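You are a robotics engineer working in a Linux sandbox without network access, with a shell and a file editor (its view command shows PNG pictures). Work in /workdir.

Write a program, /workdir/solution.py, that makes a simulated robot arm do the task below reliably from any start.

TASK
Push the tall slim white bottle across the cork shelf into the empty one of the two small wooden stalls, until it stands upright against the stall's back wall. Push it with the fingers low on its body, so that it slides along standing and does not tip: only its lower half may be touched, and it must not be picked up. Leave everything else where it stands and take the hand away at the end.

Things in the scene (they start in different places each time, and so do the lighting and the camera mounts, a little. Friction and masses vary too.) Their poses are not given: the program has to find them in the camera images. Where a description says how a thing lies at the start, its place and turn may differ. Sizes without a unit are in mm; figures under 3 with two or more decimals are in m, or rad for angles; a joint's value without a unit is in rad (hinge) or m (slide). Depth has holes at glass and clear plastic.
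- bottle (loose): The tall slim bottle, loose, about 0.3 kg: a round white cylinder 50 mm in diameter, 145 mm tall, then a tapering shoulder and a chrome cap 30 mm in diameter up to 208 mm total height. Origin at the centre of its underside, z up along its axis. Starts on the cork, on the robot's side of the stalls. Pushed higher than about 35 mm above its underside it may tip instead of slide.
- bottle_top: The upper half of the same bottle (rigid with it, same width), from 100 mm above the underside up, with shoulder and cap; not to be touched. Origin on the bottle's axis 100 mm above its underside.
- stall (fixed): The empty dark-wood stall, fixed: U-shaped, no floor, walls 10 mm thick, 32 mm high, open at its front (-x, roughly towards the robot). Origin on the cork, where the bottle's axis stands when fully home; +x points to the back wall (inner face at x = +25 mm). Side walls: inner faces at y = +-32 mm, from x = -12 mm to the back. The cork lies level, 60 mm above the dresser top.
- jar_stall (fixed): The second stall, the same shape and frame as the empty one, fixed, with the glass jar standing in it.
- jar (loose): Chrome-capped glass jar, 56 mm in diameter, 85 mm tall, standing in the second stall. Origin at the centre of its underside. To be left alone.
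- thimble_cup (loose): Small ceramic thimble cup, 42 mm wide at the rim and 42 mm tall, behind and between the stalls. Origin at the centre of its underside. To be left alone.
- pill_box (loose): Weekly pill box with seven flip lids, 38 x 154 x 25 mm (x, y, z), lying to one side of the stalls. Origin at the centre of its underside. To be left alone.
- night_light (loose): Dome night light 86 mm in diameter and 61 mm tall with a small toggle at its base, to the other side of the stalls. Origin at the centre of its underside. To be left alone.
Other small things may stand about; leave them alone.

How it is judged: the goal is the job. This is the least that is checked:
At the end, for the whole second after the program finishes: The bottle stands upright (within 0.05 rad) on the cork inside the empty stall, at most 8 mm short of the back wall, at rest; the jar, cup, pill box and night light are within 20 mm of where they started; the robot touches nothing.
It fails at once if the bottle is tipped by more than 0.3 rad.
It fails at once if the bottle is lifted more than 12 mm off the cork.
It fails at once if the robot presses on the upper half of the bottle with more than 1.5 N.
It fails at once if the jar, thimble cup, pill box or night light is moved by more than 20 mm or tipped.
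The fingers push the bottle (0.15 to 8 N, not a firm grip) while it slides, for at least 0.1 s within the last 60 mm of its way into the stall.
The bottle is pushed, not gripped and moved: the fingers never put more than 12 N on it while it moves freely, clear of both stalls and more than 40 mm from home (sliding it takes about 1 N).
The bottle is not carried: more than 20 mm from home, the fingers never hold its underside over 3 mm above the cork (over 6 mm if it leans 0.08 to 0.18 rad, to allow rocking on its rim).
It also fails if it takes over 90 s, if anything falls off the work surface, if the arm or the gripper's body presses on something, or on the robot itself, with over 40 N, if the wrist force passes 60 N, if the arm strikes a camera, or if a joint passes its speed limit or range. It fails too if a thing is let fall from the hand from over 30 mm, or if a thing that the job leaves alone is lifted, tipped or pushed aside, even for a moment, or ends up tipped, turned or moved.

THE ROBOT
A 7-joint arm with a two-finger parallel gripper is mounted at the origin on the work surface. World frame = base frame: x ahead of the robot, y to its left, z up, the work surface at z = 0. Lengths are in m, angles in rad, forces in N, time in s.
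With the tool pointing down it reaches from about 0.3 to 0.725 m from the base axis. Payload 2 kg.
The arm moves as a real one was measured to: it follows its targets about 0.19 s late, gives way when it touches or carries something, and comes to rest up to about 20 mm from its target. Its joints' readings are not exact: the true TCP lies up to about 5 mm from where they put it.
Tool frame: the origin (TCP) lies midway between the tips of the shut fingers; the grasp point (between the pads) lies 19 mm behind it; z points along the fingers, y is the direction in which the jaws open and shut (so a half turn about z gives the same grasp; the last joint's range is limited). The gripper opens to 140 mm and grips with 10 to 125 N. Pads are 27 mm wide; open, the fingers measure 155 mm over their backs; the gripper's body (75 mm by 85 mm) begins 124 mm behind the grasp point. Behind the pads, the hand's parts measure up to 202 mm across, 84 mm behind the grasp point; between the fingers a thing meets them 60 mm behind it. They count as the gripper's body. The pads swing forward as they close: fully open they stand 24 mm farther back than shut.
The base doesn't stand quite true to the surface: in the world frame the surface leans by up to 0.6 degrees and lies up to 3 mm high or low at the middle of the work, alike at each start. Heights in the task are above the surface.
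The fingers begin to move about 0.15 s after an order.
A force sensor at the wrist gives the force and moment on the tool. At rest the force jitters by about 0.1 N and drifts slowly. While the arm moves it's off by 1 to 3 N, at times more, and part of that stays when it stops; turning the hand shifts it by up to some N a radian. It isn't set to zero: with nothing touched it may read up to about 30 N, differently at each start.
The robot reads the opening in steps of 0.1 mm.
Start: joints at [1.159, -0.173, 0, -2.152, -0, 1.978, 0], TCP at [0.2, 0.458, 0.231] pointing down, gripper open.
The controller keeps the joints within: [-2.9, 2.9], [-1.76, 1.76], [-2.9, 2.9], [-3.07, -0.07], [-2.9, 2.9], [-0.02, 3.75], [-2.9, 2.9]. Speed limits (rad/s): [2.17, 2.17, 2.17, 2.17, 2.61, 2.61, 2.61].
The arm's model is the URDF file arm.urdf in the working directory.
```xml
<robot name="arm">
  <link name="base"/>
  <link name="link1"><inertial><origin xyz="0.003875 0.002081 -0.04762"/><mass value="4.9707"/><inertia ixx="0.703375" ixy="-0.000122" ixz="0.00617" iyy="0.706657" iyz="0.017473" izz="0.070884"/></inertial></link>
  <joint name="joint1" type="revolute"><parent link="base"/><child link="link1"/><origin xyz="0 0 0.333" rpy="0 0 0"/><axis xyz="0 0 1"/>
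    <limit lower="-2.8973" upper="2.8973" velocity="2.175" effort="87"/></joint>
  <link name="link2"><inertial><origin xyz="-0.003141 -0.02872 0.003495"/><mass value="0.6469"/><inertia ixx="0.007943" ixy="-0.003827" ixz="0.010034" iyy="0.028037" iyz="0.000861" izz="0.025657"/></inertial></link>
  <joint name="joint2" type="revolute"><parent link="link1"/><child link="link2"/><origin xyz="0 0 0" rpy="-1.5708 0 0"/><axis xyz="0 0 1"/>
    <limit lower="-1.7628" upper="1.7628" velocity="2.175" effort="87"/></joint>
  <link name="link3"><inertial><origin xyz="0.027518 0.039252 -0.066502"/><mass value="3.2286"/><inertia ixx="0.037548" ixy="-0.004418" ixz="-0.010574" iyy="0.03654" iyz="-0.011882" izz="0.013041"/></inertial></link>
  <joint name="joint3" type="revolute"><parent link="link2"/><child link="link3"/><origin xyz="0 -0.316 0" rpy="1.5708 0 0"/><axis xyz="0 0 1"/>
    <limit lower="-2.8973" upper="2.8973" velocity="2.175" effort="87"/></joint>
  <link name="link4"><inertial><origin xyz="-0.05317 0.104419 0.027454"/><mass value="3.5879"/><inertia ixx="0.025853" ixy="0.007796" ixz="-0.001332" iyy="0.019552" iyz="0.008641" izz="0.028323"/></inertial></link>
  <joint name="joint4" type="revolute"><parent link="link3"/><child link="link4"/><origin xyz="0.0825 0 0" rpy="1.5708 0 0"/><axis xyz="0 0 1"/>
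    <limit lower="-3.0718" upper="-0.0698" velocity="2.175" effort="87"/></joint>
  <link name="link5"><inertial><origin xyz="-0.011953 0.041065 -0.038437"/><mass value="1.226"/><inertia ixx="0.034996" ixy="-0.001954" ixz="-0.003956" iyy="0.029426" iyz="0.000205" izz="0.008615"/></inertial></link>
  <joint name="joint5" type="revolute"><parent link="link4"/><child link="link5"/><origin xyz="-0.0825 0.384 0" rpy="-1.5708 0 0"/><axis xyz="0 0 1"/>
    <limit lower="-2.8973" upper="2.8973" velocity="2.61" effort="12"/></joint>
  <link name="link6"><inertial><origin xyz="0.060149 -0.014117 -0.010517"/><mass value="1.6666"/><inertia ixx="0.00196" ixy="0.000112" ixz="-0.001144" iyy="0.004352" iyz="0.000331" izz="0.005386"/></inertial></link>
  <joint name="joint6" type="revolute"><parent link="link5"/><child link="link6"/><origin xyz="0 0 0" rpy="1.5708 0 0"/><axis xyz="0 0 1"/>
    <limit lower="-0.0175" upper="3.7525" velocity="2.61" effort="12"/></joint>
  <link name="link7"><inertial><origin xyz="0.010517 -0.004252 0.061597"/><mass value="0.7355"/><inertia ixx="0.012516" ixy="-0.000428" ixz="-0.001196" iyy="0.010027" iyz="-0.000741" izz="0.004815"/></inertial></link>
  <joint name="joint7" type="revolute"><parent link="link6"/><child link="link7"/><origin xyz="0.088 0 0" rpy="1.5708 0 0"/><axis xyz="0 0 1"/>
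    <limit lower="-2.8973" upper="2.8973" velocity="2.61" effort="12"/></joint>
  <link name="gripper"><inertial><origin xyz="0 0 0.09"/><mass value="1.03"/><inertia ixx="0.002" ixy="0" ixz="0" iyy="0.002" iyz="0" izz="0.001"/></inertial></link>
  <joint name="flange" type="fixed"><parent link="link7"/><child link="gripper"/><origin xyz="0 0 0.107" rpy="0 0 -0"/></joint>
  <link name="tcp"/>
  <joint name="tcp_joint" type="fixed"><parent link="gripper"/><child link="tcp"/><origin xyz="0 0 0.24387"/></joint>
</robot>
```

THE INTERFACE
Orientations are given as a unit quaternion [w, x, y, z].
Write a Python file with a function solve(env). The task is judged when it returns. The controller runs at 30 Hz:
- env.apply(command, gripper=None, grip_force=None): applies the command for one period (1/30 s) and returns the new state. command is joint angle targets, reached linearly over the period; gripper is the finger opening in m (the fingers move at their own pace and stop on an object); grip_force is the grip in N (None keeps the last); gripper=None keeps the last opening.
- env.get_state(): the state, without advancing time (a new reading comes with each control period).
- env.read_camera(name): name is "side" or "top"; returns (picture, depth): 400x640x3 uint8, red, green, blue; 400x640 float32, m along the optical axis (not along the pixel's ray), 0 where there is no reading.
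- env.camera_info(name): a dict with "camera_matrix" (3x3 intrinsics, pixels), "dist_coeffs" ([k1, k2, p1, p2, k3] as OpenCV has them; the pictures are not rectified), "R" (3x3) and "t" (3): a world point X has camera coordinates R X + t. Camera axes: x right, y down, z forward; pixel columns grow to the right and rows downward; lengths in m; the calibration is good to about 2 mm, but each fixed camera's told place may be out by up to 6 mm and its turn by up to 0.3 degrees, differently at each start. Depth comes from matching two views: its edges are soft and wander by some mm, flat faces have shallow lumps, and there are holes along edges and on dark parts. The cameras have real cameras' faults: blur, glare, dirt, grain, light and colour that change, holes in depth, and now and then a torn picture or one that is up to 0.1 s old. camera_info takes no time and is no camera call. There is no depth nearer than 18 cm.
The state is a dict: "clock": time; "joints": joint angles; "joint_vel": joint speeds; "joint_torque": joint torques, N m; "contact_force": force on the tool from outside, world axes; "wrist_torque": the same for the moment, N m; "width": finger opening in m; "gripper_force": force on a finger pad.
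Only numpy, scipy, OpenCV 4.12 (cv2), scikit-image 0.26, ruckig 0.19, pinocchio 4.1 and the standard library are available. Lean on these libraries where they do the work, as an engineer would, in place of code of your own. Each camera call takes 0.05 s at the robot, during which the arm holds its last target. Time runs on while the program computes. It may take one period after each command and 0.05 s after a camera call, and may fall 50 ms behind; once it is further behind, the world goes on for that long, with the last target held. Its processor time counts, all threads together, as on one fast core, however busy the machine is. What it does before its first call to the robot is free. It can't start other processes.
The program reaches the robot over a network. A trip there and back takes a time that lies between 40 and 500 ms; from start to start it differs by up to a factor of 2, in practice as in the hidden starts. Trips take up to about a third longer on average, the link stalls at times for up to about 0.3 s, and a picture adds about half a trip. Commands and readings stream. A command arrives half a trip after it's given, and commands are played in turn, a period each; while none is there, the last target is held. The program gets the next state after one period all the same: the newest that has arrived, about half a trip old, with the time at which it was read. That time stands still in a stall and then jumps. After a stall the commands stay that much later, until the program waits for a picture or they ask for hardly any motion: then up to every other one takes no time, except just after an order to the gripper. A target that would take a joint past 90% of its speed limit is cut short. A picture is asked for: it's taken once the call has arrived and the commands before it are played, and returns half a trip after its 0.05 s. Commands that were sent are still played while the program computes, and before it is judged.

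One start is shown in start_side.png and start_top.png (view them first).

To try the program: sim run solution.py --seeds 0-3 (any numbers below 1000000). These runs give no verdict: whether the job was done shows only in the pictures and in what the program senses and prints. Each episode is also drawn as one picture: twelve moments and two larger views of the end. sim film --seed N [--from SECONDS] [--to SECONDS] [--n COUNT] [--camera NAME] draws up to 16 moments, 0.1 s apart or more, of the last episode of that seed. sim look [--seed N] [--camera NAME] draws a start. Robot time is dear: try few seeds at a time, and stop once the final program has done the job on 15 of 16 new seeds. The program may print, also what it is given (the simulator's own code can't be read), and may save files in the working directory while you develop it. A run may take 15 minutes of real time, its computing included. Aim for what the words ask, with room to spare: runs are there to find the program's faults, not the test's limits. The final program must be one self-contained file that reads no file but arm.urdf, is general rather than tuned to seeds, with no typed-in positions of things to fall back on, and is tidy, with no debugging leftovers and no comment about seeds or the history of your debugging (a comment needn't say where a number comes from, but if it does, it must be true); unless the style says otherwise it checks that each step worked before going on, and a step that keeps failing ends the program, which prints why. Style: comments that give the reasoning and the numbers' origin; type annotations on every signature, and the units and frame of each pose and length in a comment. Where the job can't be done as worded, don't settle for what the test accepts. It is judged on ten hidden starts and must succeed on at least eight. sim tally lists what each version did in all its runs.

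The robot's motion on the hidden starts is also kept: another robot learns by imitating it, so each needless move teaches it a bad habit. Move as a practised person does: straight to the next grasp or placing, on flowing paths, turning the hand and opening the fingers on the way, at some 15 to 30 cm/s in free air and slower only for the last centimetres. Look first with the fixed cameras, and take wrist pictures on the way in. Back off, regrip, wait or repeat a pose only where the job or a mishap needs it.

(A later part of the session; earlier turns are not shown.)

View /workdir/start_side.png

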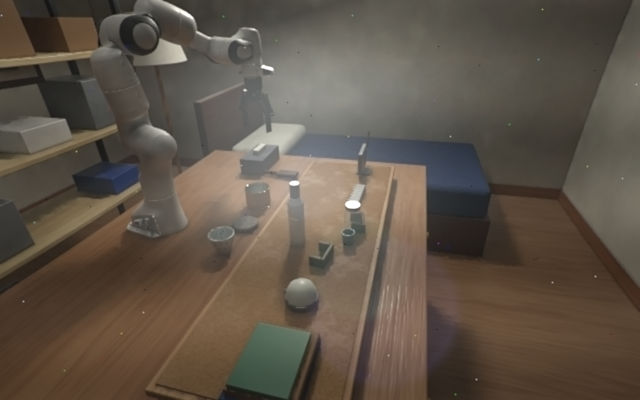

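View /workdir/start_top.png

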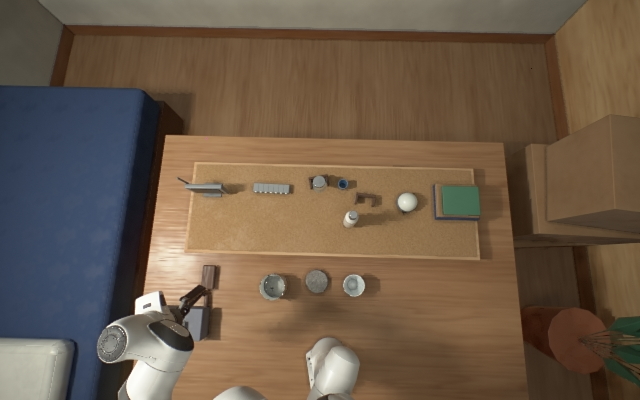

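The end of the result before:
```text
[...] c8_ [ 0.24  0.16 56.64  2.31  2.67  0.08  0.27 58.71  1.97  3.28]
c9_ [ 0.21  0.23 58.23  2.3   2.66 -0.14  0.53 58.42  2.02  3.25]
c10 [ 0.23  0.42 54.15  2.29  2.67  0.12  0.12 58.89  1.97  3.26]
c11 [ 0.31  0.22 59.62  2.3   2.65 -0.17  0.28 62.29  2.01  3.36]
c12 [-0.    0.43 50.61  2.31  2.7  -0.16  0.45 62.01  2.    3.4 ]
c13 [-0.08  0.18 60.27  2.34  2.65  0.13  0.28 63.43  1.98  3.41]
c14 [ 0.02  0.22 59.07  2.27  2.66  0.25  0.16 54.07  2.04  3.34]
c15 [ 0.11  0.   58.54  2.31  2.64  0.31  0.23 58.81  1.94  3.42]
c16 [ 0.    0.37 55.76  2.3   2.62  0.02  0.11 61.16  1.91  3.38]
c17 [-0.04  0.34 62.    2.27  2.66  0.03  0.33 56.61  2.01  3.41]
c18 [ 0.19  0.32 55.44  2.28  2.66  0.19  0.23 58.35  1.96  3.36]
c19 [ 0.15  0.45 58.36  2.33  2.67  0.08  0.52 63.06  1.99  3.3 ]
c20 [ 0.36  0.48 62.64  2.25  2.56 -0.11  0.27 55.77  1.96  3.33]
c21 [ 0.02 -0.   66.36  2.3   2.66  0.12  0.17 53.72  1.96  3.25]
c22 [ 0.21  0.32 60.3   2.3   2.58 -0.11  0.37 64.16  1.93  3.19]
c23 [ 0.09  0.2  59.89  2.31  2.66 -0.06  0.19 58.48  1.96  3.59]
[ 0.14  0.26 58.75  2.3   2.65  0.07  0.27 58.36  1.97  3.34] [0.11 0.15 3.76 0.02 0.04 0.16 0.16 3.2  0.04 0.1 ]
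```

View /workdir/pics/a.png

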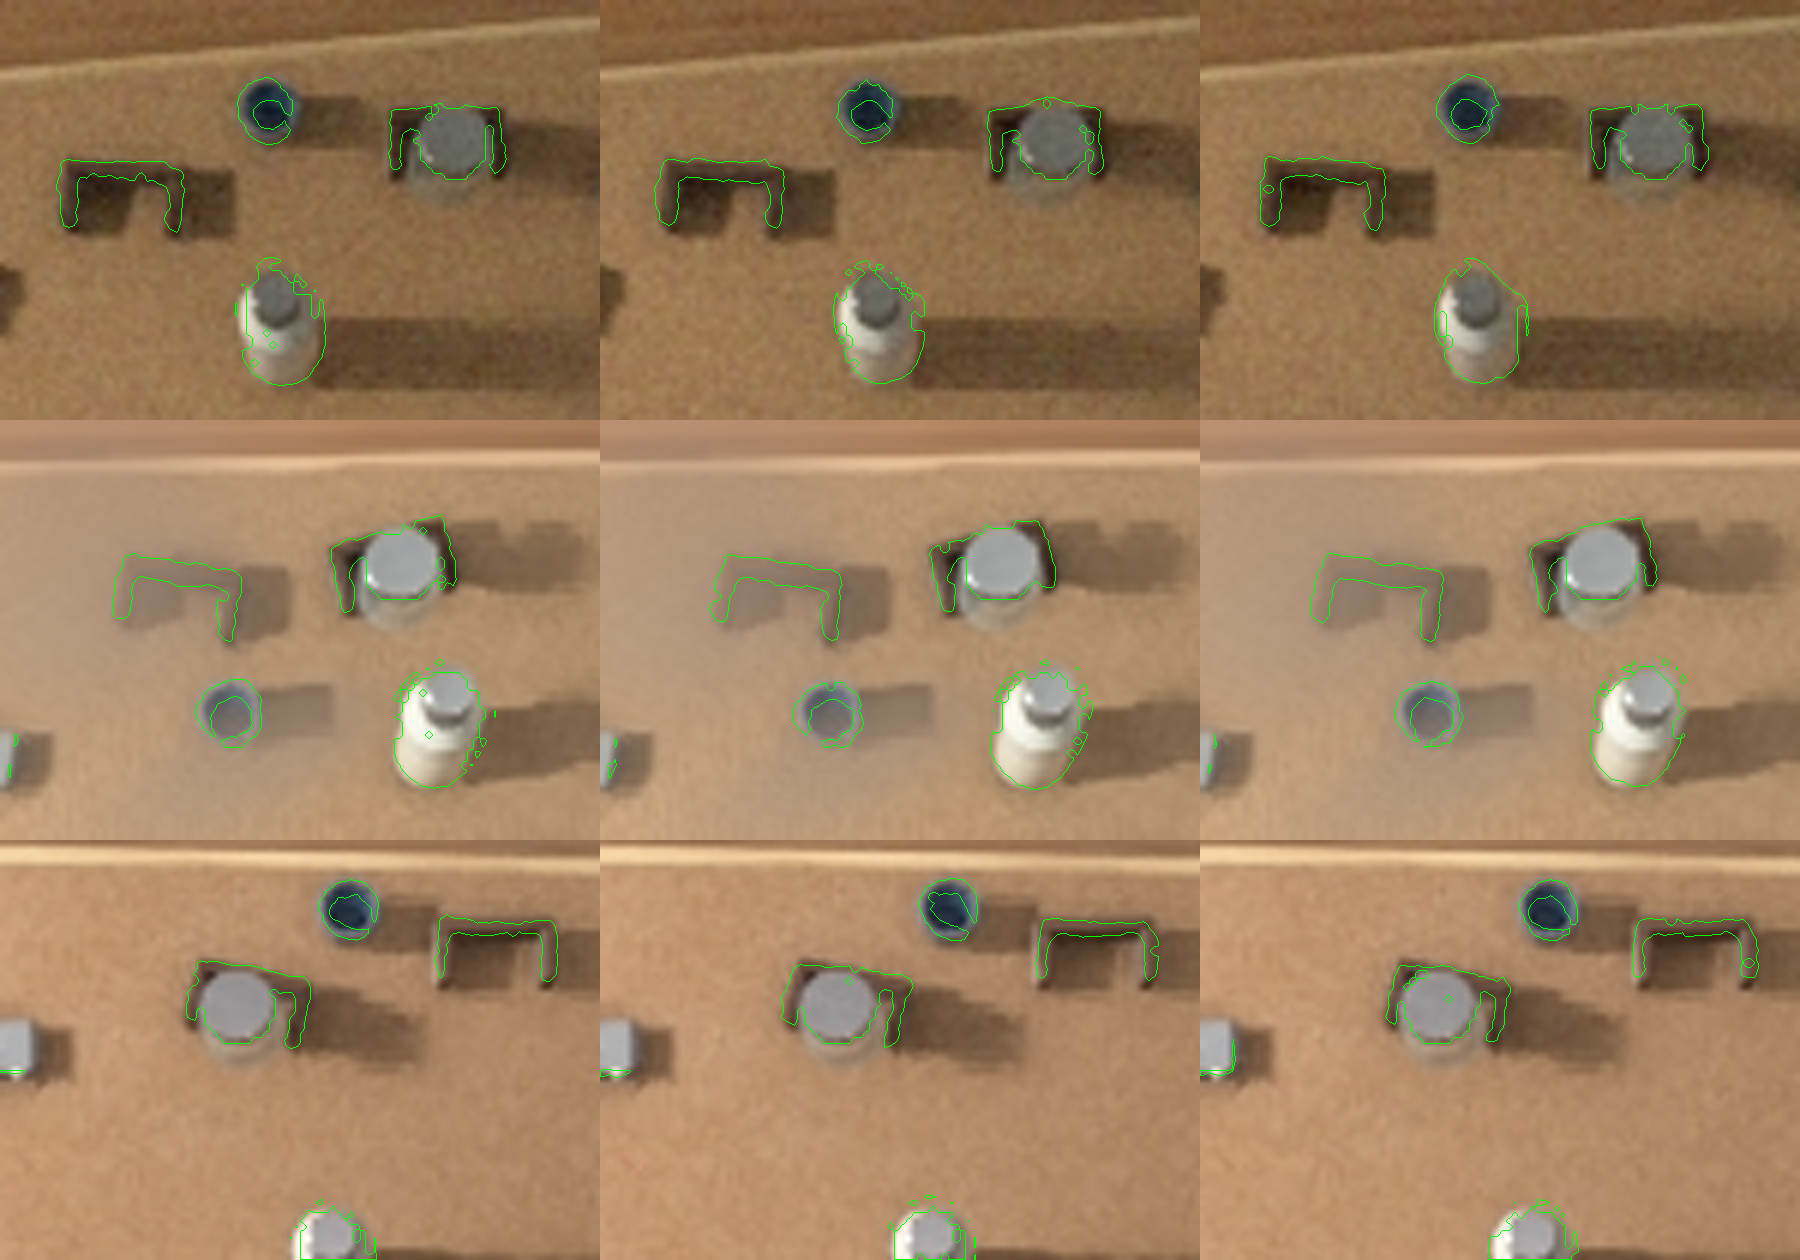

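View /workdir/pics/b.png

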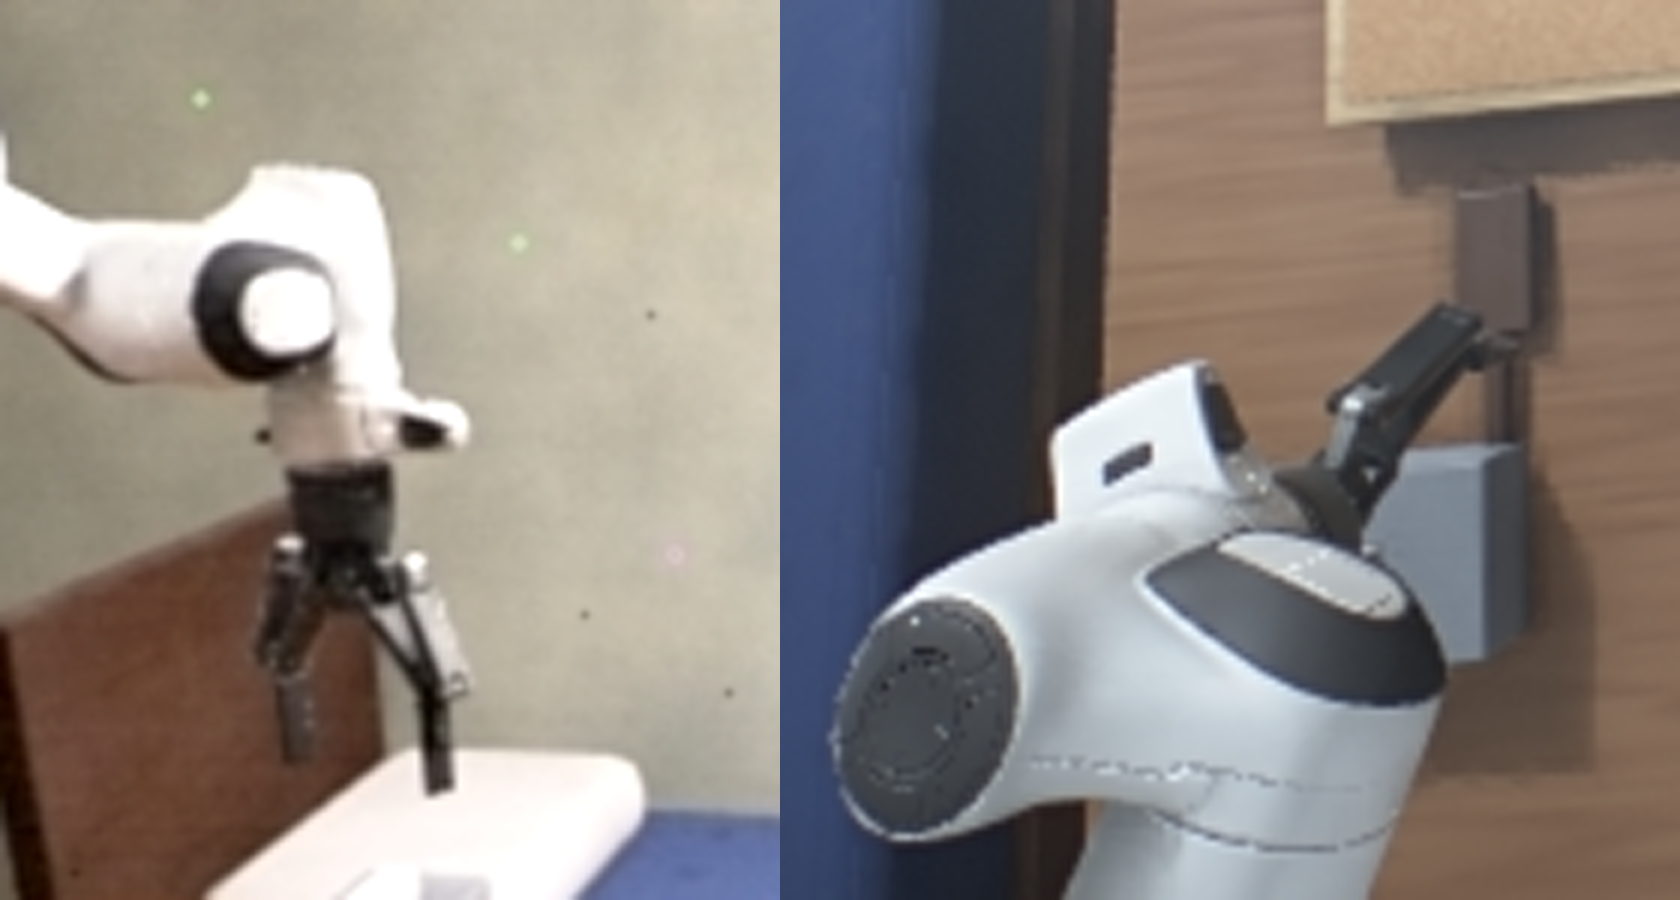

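```bash
cd /workdir; cat > ident.py <<'E'
import numpy as np, pickle, os, pinocchio as pin
from scipy.spatial.transform import Rotation as Rot
m=pin.buildModelFromUrdf("arm.urdf");dt=m.createData();F=m.getFrameId("tcp")
def ik(p,R,q):
    q=q.copy()
    for i in range(30):
        pin.framesForwardKinematics(m,dt,q);M=dt.oMf[F]
        e=np.r_[p-M.translation,pin.log3(R@M.rotation.T)]
        J=pin.computeFrameJacobian(m,dt,q,F,pin.LOCAL_WORLD_ALIGNED);J[:,2]=0
        q+=np.clip(J.T@np.linalg.solve(J@J.T+1e-5*np.eye(6),e),-.3,.3)
        if abs(e).max()<1e-5:break
    return q
def R_(h,t): return Rot.from_euler("ZYX",[h,-t,np.pi]).as_matrix()
def solve(env):
    s=env.get_state();q0=s["joints"];L=[]
    def go(q,**k):
        s=env.apply(q,**k);L.append((q,s))
    mj=lambda u:u**3*(10-15*u+6*u*u)
    q1=ik(np.array([.45,.30,.15]),R_(-1.,.35),q0)
    for i in range(1,61): go(q0+(q1-q0)*mj(i/60),gripper=.034)
    for i in range(30): go(q1)
    q=q1
    for i in range(1,91):
        u=mj(i/90);h=-1+u
        q=ik(np.array([.45+.12*(np.sin(h)+np.sin(1)),.30-.12*(np.cos(h)-np.cos(1)),.15]),R_(h,.35+.1*u),q);go(q)
    for i in range(30): go(q)
    p=np.array([.45+.12*np.sin(1),.30-.12*(1-np.cos(1)),.15])
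    for i in range(1,61):
        q=ik(p+[0,0,0]+np.array([-.06,0,0])*i/60,R_(0,.45),q);go(q)
    for i in range(30): go(q)
    pickle.dump(L,open("data/id%d.pkl"%len([f for f in os.listdir("data") if f[0]=="i"]),"wb"))
E
sim run ident.py --seeds 4-5; python3 -c "import matplotlib; print(matplotlib.__version__)"
```

```text
seed 4: ran (11.36 s)
  peaks (forces smoothed over 0.04 s; joint_speed as a share of its limit): {'wrist_N': 0.68, 'joint_speed': 0.69}
seed 5: ran (11.33 s)
  peaks (forces smoothed over 0.04 s; joint_speed as a share of its limit): {'wrist_N': 0.68, 'joint_speed': 0.69}
seed 4 drawn, picture: /workdir/pics/film_26_4.png
seed 5 drawn, picture: /workdir/pics/film_26_5.png
2 run
Traceback (most recent call last):
  File "<string>", line 1, in <module>
    import matplotlib; print(matplotlib.__version__)
    ^^^^^^^^^^^^^^^^^
ModuleNotFoundError: No module named 'matplotlib'
```

```bash
cd /workdir; cat > v4.py <<'E'
from ident import *
np.set_printoptions(precision=1,suppress=True,linewidth=220)
def fk(q): pin.framesForwardKinematics(m,dt,q);return dt.oMf[F].translation.copy()
for k in(0,1):
    L=pickle.load(open(f"data/id{k}.pkl","rb"))
    for i in range(0,len(L),6 if k==0 else 15):
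        q,s=L[i];qd=L[max(i-9,0)][0]
        print(i,"%.3f"%(s["clock"]-(i+1)/30),(s["joints"]-q)*1e3,(fk(s["joints"])-fk(q))*1e3,(fk(s["joints"])-fk(qd))*1e3,s["contact_force"]-L[0][1]["contact_force"],"%.1f"%(s["width"]*1e3))
E
python3 v4.py
```

View /workdir/pics/film_26_4.png

```text
0 -0.033 [ 0.  -0.   0.  -0.   0.  -0.  -0.1] [-0.  0.  0.] [-0.  0.  0.] [0. 0. 0.] 140.0
6 -0.042 [  5.   -3.3  -0.   -1.2   5.2  -1.1 -26.2] [-3.9  1.1  1. ] [-0.1 -0.1 -0.2] [-0.  -0.1  0.3] 140.0
12 -0.042 [  26.6  -17.7   -0.    -6.9   28.    -6.2 -135.9] [-20.7   5.8   5. ] [-0.9 -1.  -1.2] [-0.6  0.1 -0.2] 94.7
18 -0.042 [  57.4  -41.    -0.   -14.    66.6  -16.2 -291.5] [-45.8  14.7  12. ] [-3.3 -1.8 -1.1] [-0.7  0.9  0.1] 44.7
24 -0.042 [  83.8  -64.7   -0.6  -23.6   94.7  -29.  -435.7] [-65.2  22.4  17.4] [-3.6 -6.  -1.5] [-0.3  0.5  1. ] 34.0
30 -0.042 [  99.4  -80.7   -2.   -34.6  110.4  -30.8 -527.5] [-73.9  30.6  19.1] [-3.4 -9.1 -2.7] [-0.6 -0.1 -0.8] 34.0
36 -0.042 [ 100.   -84.    -3.2  -41.4  111.1  -28.1 -542.2] [-71.1  34.9  17.2] [ -4.  -11.1  -4. ] [-0.6  1.7 -0.6] 34.0
42 -0.042 [  85.3  -73.6   -3.9  -39.4   97.3  -25.  -476.2] [-58.9  32.2  13.4] [ -5.  -11.4  -4.3] [ 0.9  2.  -2. ] 34.0
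48 -0.050 [  61.5  -55.7   -4.1  -34.1   74.6  -20.7 -358.6] [-43.3  22.8   8.1] [-7.9 -9.7 -4. ] [ 1.   0.4 -0.6] 34.0
54 -0.042 [  29.5  -31.7   -4.1  -26.8   43.6  -14.8 -191.7] [-25.1   7.2   1.3] [-8.2 -9.6 -4.6] [ 1.9  1.3 -0.8] 34.0
60 -0.042 [  8.3 -15.   -4.1 -20.8  22.4 -11.3 -70.3] [-13.5  -3.9  -3.1] [-9.6 -7.9 -4.5] [ 1.4  1.1 -0.1] 34.0
66 -0.042 [  3.7 -10.1  -4.1 -18.   16.2 -11.  -25.7] [-10.4  -6.3  -3.9] [-10.3  -6.4  -3.9] [ 0.5  1.6 -0.1] 34.0
72 -0.042 [  3.7 -10.1  -4.1 -16.9  16.  -11.  -17.5] [-9.9 -6.  -3.4] [-9.9 -6.  -3.4] [ 0.5  1.6 -0.1] 34.0
78 -0.042 [  3.7 -10.1  -4.1 -16.8  16.  -11.  -16.1] [-9.9 -5.9 -3.4] [-9.9 -5.9 -3.4] [ 0.4  1.6 -0. ] 34.0
84 -0.042 [  3.7 -10.1  -4.1 -16.8  16.  -11.  -15.8] [-9.9 -5.9 -3.4] [-9.9 -5.9 -3.4] [ 0.4  1.8 -0. ] 34.0
90 -0.050 [  3.7 -10.1  -4.1 -16.8  16.  -11.  -15.7] [-9.9 -5.9 -3.4] [-9.9 -5.9 -3.4] [ 0.4  1.6 -0.1] 34.0
96 -0.042 [  4.4  -8.7  -4.1 -14.5  17.3 -13.1 -12.1] [-10.2  -5.5  -3.4] [-9.9 -5.9 -3.4] [ 0.4  1.6 -0. ] 34.0
102 -0.042 [  7.6  -1.8  -4.1  -3.9  22.9 -23.1   5.1] [-11.3  -3.6  -3.3] [-9.8 -6.  -3.3] [ 0.8  1.7 -0.1] 34.0
108 -0.042 [ 15.1  12.6  -4.1  18.7  30.9 -43.1  42.7] [-12.6   0.4  -2.8] [-8.8 -5.  -2.8] [ 1.   1.6 -0.2] 34.0
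114 -0.042 [ 26.1  34.7  -4.1  51.8  40.2 -69.5  87.6] [-13.1   6.7  -2.2] [-6.3 -2.1 -2.2] [0.7 2.  0.1] 34.0
120 -0.067 [ 37.9  62.2  -4.1  84.7  52.  -97.2 131. ] [-14.4  12.2  -4.8] [-4.1  0.8 -4.8] [ 0.5  1.1 -0.6] 34.0
126 -0.042 [  47.5   78.4   -4.1  100.6   56.3 -116.1  160. ] [-15.2  13.9  -7.9] [-1.2  1.  -7.9] [ 0.7  0.4 -0.7] 34.0
132 -0.042 [  75.    89.1   -4.1  127.    74.4 -173.5  242.9] [-24.6  17.6  -6.9] [-7.3  5.  -6.9] [ 0.3  1.5 -0.5] 34.0
138 -0.042 [  99.1   88.7   -4.1  133.4   70.6 -205.6  292.4] [-29.2  20.2  -6.8] [-9.7  9.3 -6.8] [ 0.4  2.2 -0.5] 34.0
144 -0.042 [ 106.1   73.5   -4.1  117.4   51.6 -214.1  312.9] [-29.8  15.8  -7.4] [-9.7  7.6 -7.4] [0.6 0.2 0.9] 34.0
150 -0.042 [ 103.4   51.8   -4.1   92.5   24.5 -205.2  314. ] [-28.6  10.7  -7.5] [-9.8  5.4 -7.5] [ 0.3  1.1 -0.7] 34.0
156 -0.042 [  91.3   32.1   -4.1   66.8   -2.8 -180.1  294. ] [-25.6   6.3  -7.6] [-9.7  3.5 -7.6] [-0.   1.1 -0.4] 34.0
162 -0.042 [  71.6   19.9   -4.1   45.9  -22.8 -143.2  250.6] [-20.4   2.8  -7.7] [-8.6  1.6 -7.7] [-0.4  1.  -0.1] 34.0
168 -0.042 [  49.1   15.4   -4.1   31.5  -37.4 -101.9  191.3] [-13.3  -0.2  -7.3] [-6.  -0.6 -7.3] [ 0.7  1.5 -0.3] 34.0
174 -0.042 [ 28.9  13.7  -4.1  21.5 -42.9 -64.7 126.1] [-6.6 -2.7 -6.2] [-3.3 -2.7 -6.2] [0.1 1.  0.1] 34.0
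180 -0.042 [ 15.4  13.5  -4.1  15.6 -32.9 -38.4  67.5] [-2.4 -3.4 -5.4] [-1.7 -3.4 -5.4] [ 0.1  0.7 -0.3] 34.0
186 -0.042 [  9.8  13.5  -4.1  13.1 -25.1 -26.5  37. ] [-0.7 -3.4 -4.9] [-0.7 -3.4 -4.9] [-0.   0.8 -0.4] 34.0
192 -0.042 [  9.   13.5  -4.1  12.5 -23.2 -23.8  29.1] [-0.5 -3.1 -4.9] [-0.5 -3.1 -4.9] [ 0.1  0.6 -0.1] 34.0
198 -0.042 [  9.   13.5  -4.1  12.4 -23.1 -23.5  28.1] [-0.5 -3.  -4.9] [-0.5 -3.  -4.9] [-0.   0.7 -0.1] 34.0
204 -0.042 [  9.   13.5  -4.1  12.4 -23.2 -23.5  27.9] [-0.5 -3.  -4.9] [-0.5 -3.  -4.9] [ 0.   0.6 -0.1] 34.0
210 -0.042 [  8.2  15.9  -4.1  15.1 -22.3 -23.4  26.3] [ 0.5 -3.  -4.9] [-0.5 -3.  -4.9] [ 0.1  0.6 -0.1] 34.0
216 -0.042 [  3.   30.6  -4.1  31.3 -17.2 -23.   16.7] [ 6.5 -3.  -5. ] [-0.5 -3.  -5. ] [0.2 0.6 0. ] 34.0
222 -0.050 [ -2.3  44.6  -4.1  42.2 -12.2 -19.5   7.1] [10.7 -3.3 -6.9] [ 1.7 -3.3 -6.9] [ 0.4  0.9 -0.3] 34.0
228 -0.042 [ -7.7  50.6  -3.5  44.9  -7.4 -16.1  -2.5] [12.4 -4.6 -8.3] [ 3.4 -4.6 -8.3] [-0.1  0.8 -0.3] 34.0
234 -0.042 [-12.8  50.2  -0.7  44.6  -2.7 -14.9 -12. ] [12.9 -5.2 -7.9] [ 3.9 -5.2 -7.9] [ 1.   0.9 -0.5] 34.0
240 -0.042 [-14.4  49.2   0.   43.4   1.8 -13.6 -21.5] [12.7 -5.2 -7.6] [ 3.7 -5.2 -7.6] [ 0.3  1.7 -0.5] 34.0
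246 -0.042 [-14.8  49.1  -0.   42.5   6.1 -12.  -27.8] [12.5 -4.9 -7.6] [ 3.5 -4.9 -7.6] [ 0.5  0.7 -0.4] 34.0
252 -0.042 [-15.1  49.5   0.   41.8  10.3 -10.2 -30.7] [12.2 -4.4 -7.7] [ 3.2 -4.4 -7.7] [-0.   1.3 -0.4] 34.0
258 -0.042 [-15.4  49.8   0.   41.1  14.2  -8.1 -32.9] [12.1 -3.8 -7.8] [ 3.1 -3.8 -7.8] [ 0.1  0.5 -0.7] 34.0
264 -0.042 [-15.7  50.1   0.   40.2  18.   -5.7 -35.1] [11.9 -3.3 -7.9] [ 2.9 -3.3 -7.9] [ 0.3  0.9 -0.2] 34.0
270 -0.042 [-15.1  47.9   0.   36.9  21.   -3.5 -35.5] [10.7 -2.7 -7.9] [ 2.7 -2.7 -7.9] [ 0.4  0.9 -0.5] 34.0
276 -0.042 [ -8.8  33.2   0.   21.5  19.1  -3.5 -27.5] [ 4.8 -2.2 -7.9] [ 2.8 -2.2 -7.9] [-0.3  1.1 -0.1] 34.0
282 -0.042 [ -6.6  24.8   0.   13.7  18.4  -3.5 -24.9] [ 2.2 -2.3 -7.4] [ 2.2 -2.3 -7.4] [ 0.1  0.7 -0.1] 34.0
288 -0.050 [ -6.6  23.8   0.   12.8  18.4  -3.5 -24.8] [ 2.  -2.5 -7.3] [ 2.  -2.5 -7.3] [0.2 0.8 0. ] 34.0
294 -0.042 [ -6.6  23.8   0.1  12.8  18.5  -3.5 -24.8] [ 2.  -2.4 -7.3] [ 2.  -2.4 -7.3] [ 0.2  0.8 -0. ] 34.0
0 -0.025 [ 0.   0.  -0.   0.   0.   0.  -0.1] [0. 0. 0.] [0. 0. 0.] [0. 0. 0.] 140.0
15 -0.033 [  39.6  -27.7   -0.   -10.2   46.6  -10.6 -199. ] [-32.    9.5   7.9] [-1.  -1.7 -1.7] [-0.5  0.7 -0.4] 61.5
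30 -0.025 [  86.   -72.8   -2.3  -34.6   96.7  -26.9 -460.4] [-64.6  25.5  15.8] [  5.9 -14.2  -6. ] [-1.5  1.6  1.8] 34.0
45 -0.025 [  60.4  -55.6   -4.1  -34.4   73.   -20.2 -352. ] [-43.1  21.6   8.1] [  1.8 -17.4  -7. ] [ 1.2 -0.9  0.5] 34.0
60 -0.050 [  7.4 -14.1  -4.1 -20.5  21.3 -11.2 -63.8] [-12.9  -4.4  -3.2] [-9.  -8.4 -4.6] [ 1.  -0.9  0.3] 34.0
75 -0.025 [  3.7 -10.1  -4.1 -16.8  16.  -11.  -16.3] [-9.9 -5.9 -3.4] [-9.9 -5.9 -3.4] [ 0.6 -0.2  0.2] 34.0
90 -0.025 [  3.7 -10.1  -4.1 -16.7  16.  -11.  -15.8] [-9.9 -5.9 -3.4] [-9.9 -5.9 -3.4] [ 0.6 -0.2  0.1] 34.0
105 -0.025 [ 10.7   4.4  -4.1   5.9  25.8 -31.7  21.1] [-11.7  -2.   -3. ] [-9.2 -5.8 -3. ] [ 0.6 -0.3 -0.3] 34.0
120 -0.025 [ 36.5  62.1  -4.1  83.   50.9 -95.  127.6] [-14.   11.6  -5.3] [-3.6  0.1 -5.3] [ 1.3 -0.2  0.1] 34.0
135 -0.025 [  67.9   76.3   -4.1  105.7   55.  -148.2  204.7] [-19.   14.2  -7.3] [-0.4  2.3 -7.3] [0.1 0.2 0.1] 34.0
150 -0.025 [  72.6   38.9   -4.1   64.4   14.2 -144.3  219.7] [-19.4   6.4  -7.5] [-0.6  1.1 -7.5] [ 0.1  0.2 -0.2] 34.0
165 -0.025 [ 38.3  17.1  -4.1  27.8 -31.  -80.9 148.4] [-9.6 -0.9 -7.1] [ 0.  -1.5 -7.1] [ 0.2 -0.6  0.1] 34.0
180 -0.025 [ 10.7  13.6  -4.1  13.6 -26.7 -28.7  42.9] [-1.  -3.4 -5.1] [-0.3 -3.4 -5.1] [ 0.5 -0.2  0.1] 34.0
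195 -0.025 [  9.   13.6  -4.1  12.5 -23.1 -23.4  28. ] [-0.5 -3.  -4.9] [-0.5 -3.  -4.9] [ 0.4 -0.2 -0.1] 34.0
210 -0.025 [  8.2  16.   -4.1  15.2 -22.3 -23.4  26.3] [ 0.5 -3.  -4.9] [-0.5 -3.  -4.9] [ 0.4 -0.1  0. ] 34.0
225 -0.025 [ -5.   46.8  -3.9  41.2  -9.8 -16.9   2.3] [10.8 -4.2 -8.2] [ 1.8 -4.2 -8.2] [ 0.7 -0.   0. ] 34.0
240 -0.025 [-13.3  46.   -0.   40.    1.8 -13.6 -21.4] [11.5 -5.2 -7.5] [ 2.5 -5.2 -7.5] [ 0.8  0.  -0. ] 34.0
255 -0.025 [-14.   46.6  -0.   38.1  12.3  -9.2 -30.4] [10.9 -4.  -7.8] [ 1.9 -4.  -7.8] [ 0.6 -0.1  0. ] 34.0
270 -0.025 [-13.7  44.8   0.   33.6  20.8  -3.5 -33.9] [ 9.4 -2.5 -7.9] [ 1.4 -2.5 -7.9] [ 0.3 -0.4  0.1] 34.0
285 -0.025 [ -6.6  23.8   0.   12.9  18.5  -3.5 -24.8] [ 2.  -2.4 -7.2] [ 2.  -2.4 -7.2] [ 0.6 -0.4  0.5] 34.0
```

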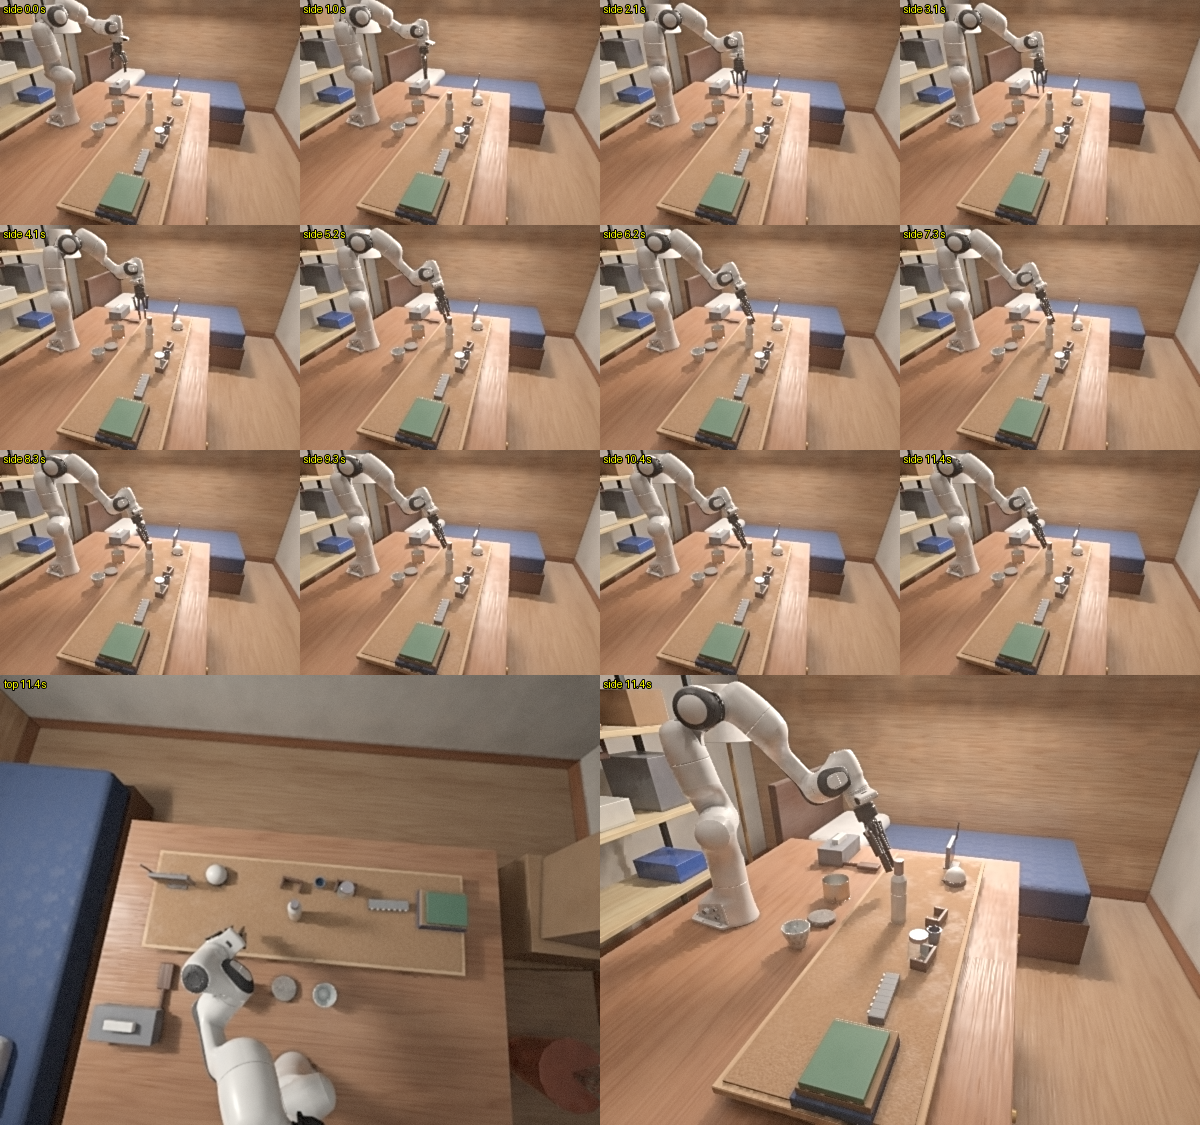

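```bash
cd /workdir; cat > v5.py <<'E'
from ident import *
np.set_printoptions(precision=1,suppress=True,linewidth=220)
L=pickle.load(open(f"data/id1.pkl","rb"))
C=np.array([l[0] for l in L]);Q=np.array([l[1]["joints"] for l in L]);V=np.array([l[1]["joint_vel"] for l in L]);T=np.array([l[1]["clock"] for l in L]);TQ=np.array([l[1]["joint_torque"] for l in L])
tc=(np.arange(len(L))+1)/30
A=np.gradient(V,axis=0)*30
for d in(.03,.05,.07,.09,.11,.13):
  print("d",d)
  for j in(0,1,3,4,5,6):
    e=np.interp(T-d,tc,C[:,j])-Q[:,j];k=abs(V[:,j])>.012
    M=np.c_[V[:,j],np.sign(V[:,j]),np.ones(len(e)),A[:,j]][k];c=np.linalg.lstsq(M,e[k],rcond=None)[0]
    print(j,c*1e3,"%.2f"%((e[k]-M@c).std()*1e3),end=" | ")
  print()
for i in range(0,300,15): print(i,TQ[i]-pin.computeGeneralizedGravity(m,dt,Q[i]),TQ[i])
E
python3 v5.py
```

```text
d 0.03
0 [159.6  11.1  -3.9  18.9] 7.03 | 1 [243.1  16.3 -11.   28.5] 4.42 | 3 [331.9  13.1   2.9  40.4] 5.26 | 4 [167.8  21.1   3.2  12.7] 3.66 | 5 [281.5   5.9   5.9  25.3] 9.24 | 6 [197.8  30.2 -12.3  12.3] 8.69 | 
d 0.05
0 [142.1  10.9  -3.7  15.5] 7.04 | 1 [229.6  15.7 -11.3  24.6] 4.37 | 3 [316.   13.    3.1  35.8] 4.89 | 4 [148.9  21.3   3.4   9.7] 3.53 | 5 [263.2   5.8   5.8  21.5] 8.80 | 6 [178.9  29.6 -12.4   8.6] 8.43 | 
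d 0.07
0 [124.2  10.7  -3.6  12.4] 7.06 | 1 [215.5  15.2 -11.6  20.8] 4.32 | 3 [299.8  12.9   3.3  31.3] 4.55 | 4 [129.7  21.4   3.5   7. ] 3.45 | 5 [244.8   5.7   5.7  18. ] 8.43 | 6 [159.7  29.2 -12.4   5.3] 8.32 | 
d 0.09
0 [105.8  10.6  -3.5   9.8] 7.08 | 1 [200.5  14.7 -11.8  17.3] 4.29 | 3 [283.   12.8   3.4  27.1] 4.26 | 4 [110.2  21.5   3.7   4.6] 3.39 | 5 [226.    5.6   5.6  14.8] 8.13 | 6 [140.2  28.9 -12.5   2.4] 8.32 | 
d 0.11
0 [87.2 10.5 -3.4  7.3] 7.10 | 1 [185.1  14.2 -12.1  13.9] 4.26 | 3 [266.1  12.7   3.6  22.9] 4.00 | 4 [90.5 21.7  3.8  2.4] 3.36 | 5 [207.2   5.5   5.5  11.8] 7.88 | 6 [120.6  28.7 -12.5  -0.3] 8.40 | 
d 0.13
0 [68.1 10.4 -3.3  5.3] 7.12 | 1 [169.   13.8 -12.3  10.8] 4.22 | 3 [248.7  12.7   3.7  19. ] 3.79 | 4 [70.6 21.8  3.9  0.7] 3.35 | 5 [188.1   5.4   5.4   9.2] 7.69 | 6 [100.5  28.6 -12.5  -2.4] 8.53 | 
0 [-0.  -0.4 -0.   0.4 -0.   0.  -0. ] [ -0.  -25.9  -0.2  24.3   0.6   2.6  -0. ]
15 [-1.4  0.3 -1.3  0.2 -0.8  0.3  0.4] [ -1.4 -25.3  -1.5  24.1  -0.2   2.9   0.4]
30 [-1.3  0.2 -1.3  1.6 -0.7  0.7  0.4] [ -1.3 -27.   -1.4  25.1  -0.2   3.2   0.4]
45 [-0.  -0.8 -0.2  2.  -0.6  0.9  0.3] [ -0.  -31.2  -0.2  24.8  -0.4   3.    0.3]
60 [ 0.3 -1.1  0.5  2.  -0.6  1.1  0.3] [  0.3 -33.1   0.5  24.5  -0.5   3.    0.3]
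75 [-0.2 -0.6  0.2  1.9 -0.7  0.9  0.3] [ -0.2 -32.8   0.2  24.3  -0.6   2.8   0.3]
90 [-0.2 -0.6  0.1  1.8 -0.7  0.9  0.3] [ -0.2 -32.8   0.2  24.2  -0.6   2.9   0.3]
105 [-0.4 -0.7  0.   1.2 -0.7  1.  -0.1] [ -0.4 -32.9   0.   23.6  -0.5   3.   -0. ]
120 [-0.8 -2.9 -0.2  0.2 -0.7  1.  -0.3] [ -0.8 -35.1  -0.2  22.6  -0.5   2.9  -0.3]
135 [-0.8 -2.4 -0.4  0.3 -0.7  1.  -0.4] [ -0.8 -32.7  -0.4  22.5  -0.4   3.2  -0.4]
150 [-0.5 -2.2 -0.1  0.4 -0.7  1.  -0.3] [ -0.5 -30.2  -0.2  22.4  -0.2   3.5  -0.3]
165 [-0.3 -1.9  0.1  0.3  0.5  0.9 -0.2] [ -0.3 -29.4  -0.   22.1   1.2   3.7  -0.2]
180 [-0.4 -1.5  0.   0.3  0.9  0.9 -0.2] [ -0.4 -28.8  -0.   22.    1.7   3.9  -0.2]
195 [-0.6 -1.5 -0.   0.2  0.9  0.9 -0.3] [ -0.6 -28.9  -0.1  21.9   1.7   3.9  -0.3]
210 [-0.6 -1.4 -0.   0.2  0.8  0.8 -0.3] [ -0.6 -28.7  -0.1  22.    1.7   3.8  -0.3]
225 [ 0.8 -2.6  0.9  0.2  0.5  1.  -0. ] [  0.8 -29.7   0.9  21.8   1.3   3.9  -0. ]
240 [ 1.1 -2.2  0.8  0.2  0.2  0.9  0.3] [  1.1 -27.9   0.6  21.8   1.    3.9   0.3]
255 [ 1.  -2.2  0.8  0.1 -0.3  0.7  0.4] [  1.  -26.6   0.6  21.7   0.5   3.7   0.4]
270 [ 1.  -2.1  0.8  0.2 -0.7  0.5  0.3] [  1.  -25.2   0.5  21.7   0.2   3.5   0.3]
285 [ 0.9 -2.   0.7  0.2 -0.7  0.4  0.3] [  0.9 -24.4   0.4  21.7   0.1   3.4   0.3]
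```

```bash
cd /workdir; cat > v5.py <<'E'
from ident import *
from scipy.optimize import nnls
np.set_printoptions(precision=2,suppress=True,linewidth=220)
L=pickle.load(open(f"data/id1.pkl","rb"))
C=np.array([l[0] for l in L]);Q=np.array([l[1]["joints"] for l in L]);V=np.array([l[1]["joint_vel"] for l in L]);T=np.array([l[1]["clock"] for l in L]);TQ=np.array([l[1]["joint_torque"] for l in L])
tc=(np.arange(len(L))+1)/30
A=np.gradient(V,axis=0)*30
G=np.array([pin.computeGeneralizedGravity(m,dt,q).copy() for q in Q])
ID=np.array([pin.rnea(m,dt,q,v,a).copy() for q,v,a in zip(Q,V,A)])
for off in(0,.107,.24387):
 for d in(.03,.05,.07,.09,.11):
  E=np.array([np.interp(T-d,tc,C[:,j]) for j in range(7)]).T-Q
  M=[]
  for q,e,v in zip(Q,E,V):
    J=pin.computeFrameJacobian(m,dt,q,F,pin.LOCAL).copy();J[:3]+=np.cross(J[3:].T,[0,0,off-.24387]).T
    a,b=J[:3].T@J[:3],J[3:].T@J[3:]
    M.append(np.c_[np.diag(e),a@e,b@e,-np.diag(v),-a@v,-b@v,np.eye(7)])
  M=np.vstack(M);y=(TQ-G).ravel();c=np.linalg.lstsq(M,y,rcond=None)[0];print(off,d,"%.3f"%(y-M@c).std(),c)
for j in range(7):
    k=abs(V[:,j])>.012
    if k.sum()<5: continue
    M=np.c_[V[:,j],np.sign(V[:,j]),np.ones(len(V))][k];y=(TQ-ID)[k,j];c=np.linalg.lstsq(M,y,rcond=None)[0];print(j,c,(y-M@c).std())
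E
python3 v5.py
```

```text
0 0.03 0.187 [ 26.31  27.41  -7.16  23.93  31.27  17.43   6.45 247.52   3.78   5.71   4.98  -3.33   7.48   4.48   3.94   1.7   41.65   0.25   0.08  -0.48   0.2    0.3    0.05   0.35   0.08]
0 0.05 0.169 [ 26.89  27.04   8.53  24.82  31.4   18.99   6.61 281.07   5.32   5.54   4.78  -0.08   7.74   3.99   3.99   1.63  42.19   0.45   0.05  -0.39   0.15   0.21   0.06   0.29   0.09]
0 0.07 0.155 [ 26.18  26.18  29.09  25.26  31.28  20.54   6.53 319.77   6.89   5.12   4.46   2.41   7.85   3.44   3.96   1.52  42.23   0.6    0.02  -0.29   0.08   0.1    0.07   0.22   0.1 ]
0 0.09 0.148 [ 23.82  24.93  54.56  25.17  31.15  22.15   6.5  360.54   7.81   4.45   4.     3.69   7.78   2.81   3.86   1.41  41.36   0.58  -0.01  -0.2    0.     0.     0.08   0.16   0.11]
0 0.11 0.150 [ 19.55  23.21  85.79  24.45  31.17  24.07   6.84 403.25   7.47   3.62   3.33   3.81   7.55   2.09   3.72   1.39  39.81   0.33  -0.04  -0.13  -0.08  -0.08   0.08   0.13   0.11]
0.107 0.03 0.197 [ 34.64  36.21 -39.39  23.8   30.15  18.85   5.56 185.73   4.74   7.28   7.26  -4.94   6.77   5.14   4.18   1.29  28.44   0.66   0.08  -0.45   0.26   0.23   0.06   0.25   0.08]
0.107 0.05 0.182 [ 37.14  36.93 -28.76  24.77  30.49  20.68   5.79 207.86   6.16   7.3    7.09  -1.95   6.98   4.76   4.26   1.24  28.22   0.83   0.06  -0.36   0.22   0.14   0.07   0.18   0.1 ]
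0.107 0.07 0.172 [ 38.62  37.29 -13.98  25.35  30.66  22.59   5.99 232.26   7.28   7.02   6.73   0.07   7.04   4.28   4.27   1.18  27.68   0.89   0.04  -0.28   0.17   0.04   0.08   0.11   0.11]
0.107 0.09 0.170 [ 38.45  37.27   5.26  25.48  30.88  24.72   6.53 256.85   7.24   6.41   6.13   0.86   6.96   3.64   4.22   1.2   26.85   0.7    0.02  -0.22   0.11  -0.04   0.09   0.06   0.11]
0.107 0.11 0.176 [ 36.32  36.7   29.03  25.04  31.28  27.33   7.79 281.73   5.36   5.55   5.19   0.79   6.74   2.76   4.15   1.33  26.1    0.23   0.    -0.19   0.04  -0.1    0.09   0.04   0.11]
0.24387 0.03 0.211 [ 45.27  41.54 -71.64  25.71  28.82  15.49   4.74 122.72   5.6    9.2    8.8  -10.93   6.13   6.22   3.59   0.88  15.39   1.05   0.08  -0.4    0.3    0.19   0.07   0.2    0.09]
0.24387 0.05 0.200 [ 49.62  42.84 -65.71  27.09  29.36  16.84   5.08 133.68   6.84   9.33   8.62  -8.93   6.32   5.96   3.64   0.86  14.52   1.18   0.06  -0.33   0.26   0.11   0.08   0.13   0.1 ]
0.24387 0.07 0.196 [ 52.92  43.82 -55.9   28.21  29.78  18.33   5.6  145.04   7.44   9.07   8.21  -8.01   6.4    5.51   3.66   0.88  13.63   1.14   0.05  -0.26   0.22   0.04   0.09   0.08   0.11]
0.24387 0.09 0.199 [ 54.24  44.37 -41.6   28.92  30.24  20.27   6.67 156.12   6.5    8.37   7.49  -7.99   6.39   4.76   3.67   1.    13.03   0.8    0.04  -0.23   0.18  -0.01   0.1    0.05   0.11]
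0.24387 0.11 0.207 [ 53.22  44.37 -23.35  29.15  30.78  22.96   8.61 167.4    3.48   7.34   6.41  -8.01   6.31   3.63   3.69   1.26  13.05   0.15   0.04  -0.24   0.14  -0.04   0.09   0.04   0.1 ]
0 [0.6  0.78 0.24] 0.12729970914303435
1 [ 0.86  0.92 -1.31] 0.18150227268203487
2 [-27.22   0.62   0.62] 0.049938784906325
3 [-0.4   0.81  1.  ] 0.08129718926285566
4 [-0.09  0.8   0.1 ] 0.04684285307707403
5 [0.22 0.45 0.45] 0.0699913208469771
6 [0.05 0.32 0.  ] 0.06440878753273534
```

```bash
cd /workdir; cat > v5.py <<'E'
from ident import *
np.set_printoptions(precision=2,suppress=True,linewidth=220)
D=[]
for k in (0,1):
  L=pickle.load(open(f"data/id{k}.pkl","rb"))
  C=np.array([l[0] for l in L]);tc=(np.arange(len(L))+1)/30
  for l in L:
    s=l[1];q,v=s["joints"],s["joint_vel"]
    J=pin.computeFrameJacobian(m,dt,q,m.getFrameId("gripper"),pin.LOCAL).copy();a,b=J[:3].T@J[:3],J[3:].T@J[3:]
    ds=np.arange(0,.3,.004);E=np.array([np.interp(s["clock"]-ds,tc,C[:,j]) for j in range(7)]).T-q
    D.append((np.array([np.c_[np.diag(e),a@e,b@e,-np.diag(v),-a@v,-b@v,np.eye(7)] for e in E]),s["joint_torque"]-pin.computeGeneralizedGravity(m,dt,q)))
c=np.r_[40,30,50,25,35,25,10,400,15,4,6,5,5,3,2,1,37,2,np.zeros(7)]
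X=np.array([d[0] for d in D]);Y=np.array([d[1] for d in D])
from scipy.ndimage import uniform_filter1d
for it in range(15):
    r=uniform_filter1d(((X@c-Y[:,None])**2).sum(2),7,axis=0);b=r.argmin(1);M=X[np.arange(len(X)),b].reshape(-1,25)
    s0=(M@c-Y.ravel()).std();c=np.linalg.lstsq(M,Y.ravel(),rcond=None)[0]
    if it in(0,1,14):print("%.3f"%s0,c)
print(ds[b][::8])
E
python3 v5.py
```

```text
0.112 [ 42.71  26.95  48.83  28.48  34.93  23.96  10.5  392.73  13.9    5.71   5.83   0.5    6.27   3.7    2.01   1.22  34.24   1.82  -0.06  -0.07  -0.06  -0.1    0.03  -0.01  -0.01]
0.064 [ 42.43  26.97  48.6   28.62  35.01  24.19  10.61 391.6   13.6    5.72   5.79   0.9    6.41   3.69   2.11   1.26  34.25   1.76  -0.06  -0.08  -0.06  -0.1    0.03  -0.    -0.01]
0.063 [ 41.18  26.85  50.01  28.52  34.96  24.3   10.61 391.26  13.13   5.64   5.71   2.04   6.53   3.64   2.23   1.3   34.5    1.67  -0.06  -0.08  -0.07  -0.09   0.03   0.01   0.  ]
[0.05 0.12 0.12 0.12 0.12 0.12 0.13 0.13 0.14 0.28 0.28 0.28 0.15 0.13 0.13 0.13 0.26 0.29 0.29 0.29 0.29 0.3  0.29 0.3  0.3  0.28 0.02 0.12 0.12 0.12 0.12 0.13 0.12 0.12 0.12 0.23 0.28 0.28 0.11 0.1  0.1  0.1  0.1
 0.1  0.1  0.11 0.04 0.28 0.28 0.06 0.12 0.11 0.16 0.17 0.17 0.17 0.17 0.17 0.17 0.17 0.18 0.3  0.28 0.28 0.1  0.1  0.1  0.1  0.1  0.1  0.1  0.1  0.12 0.28 0.28]
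```

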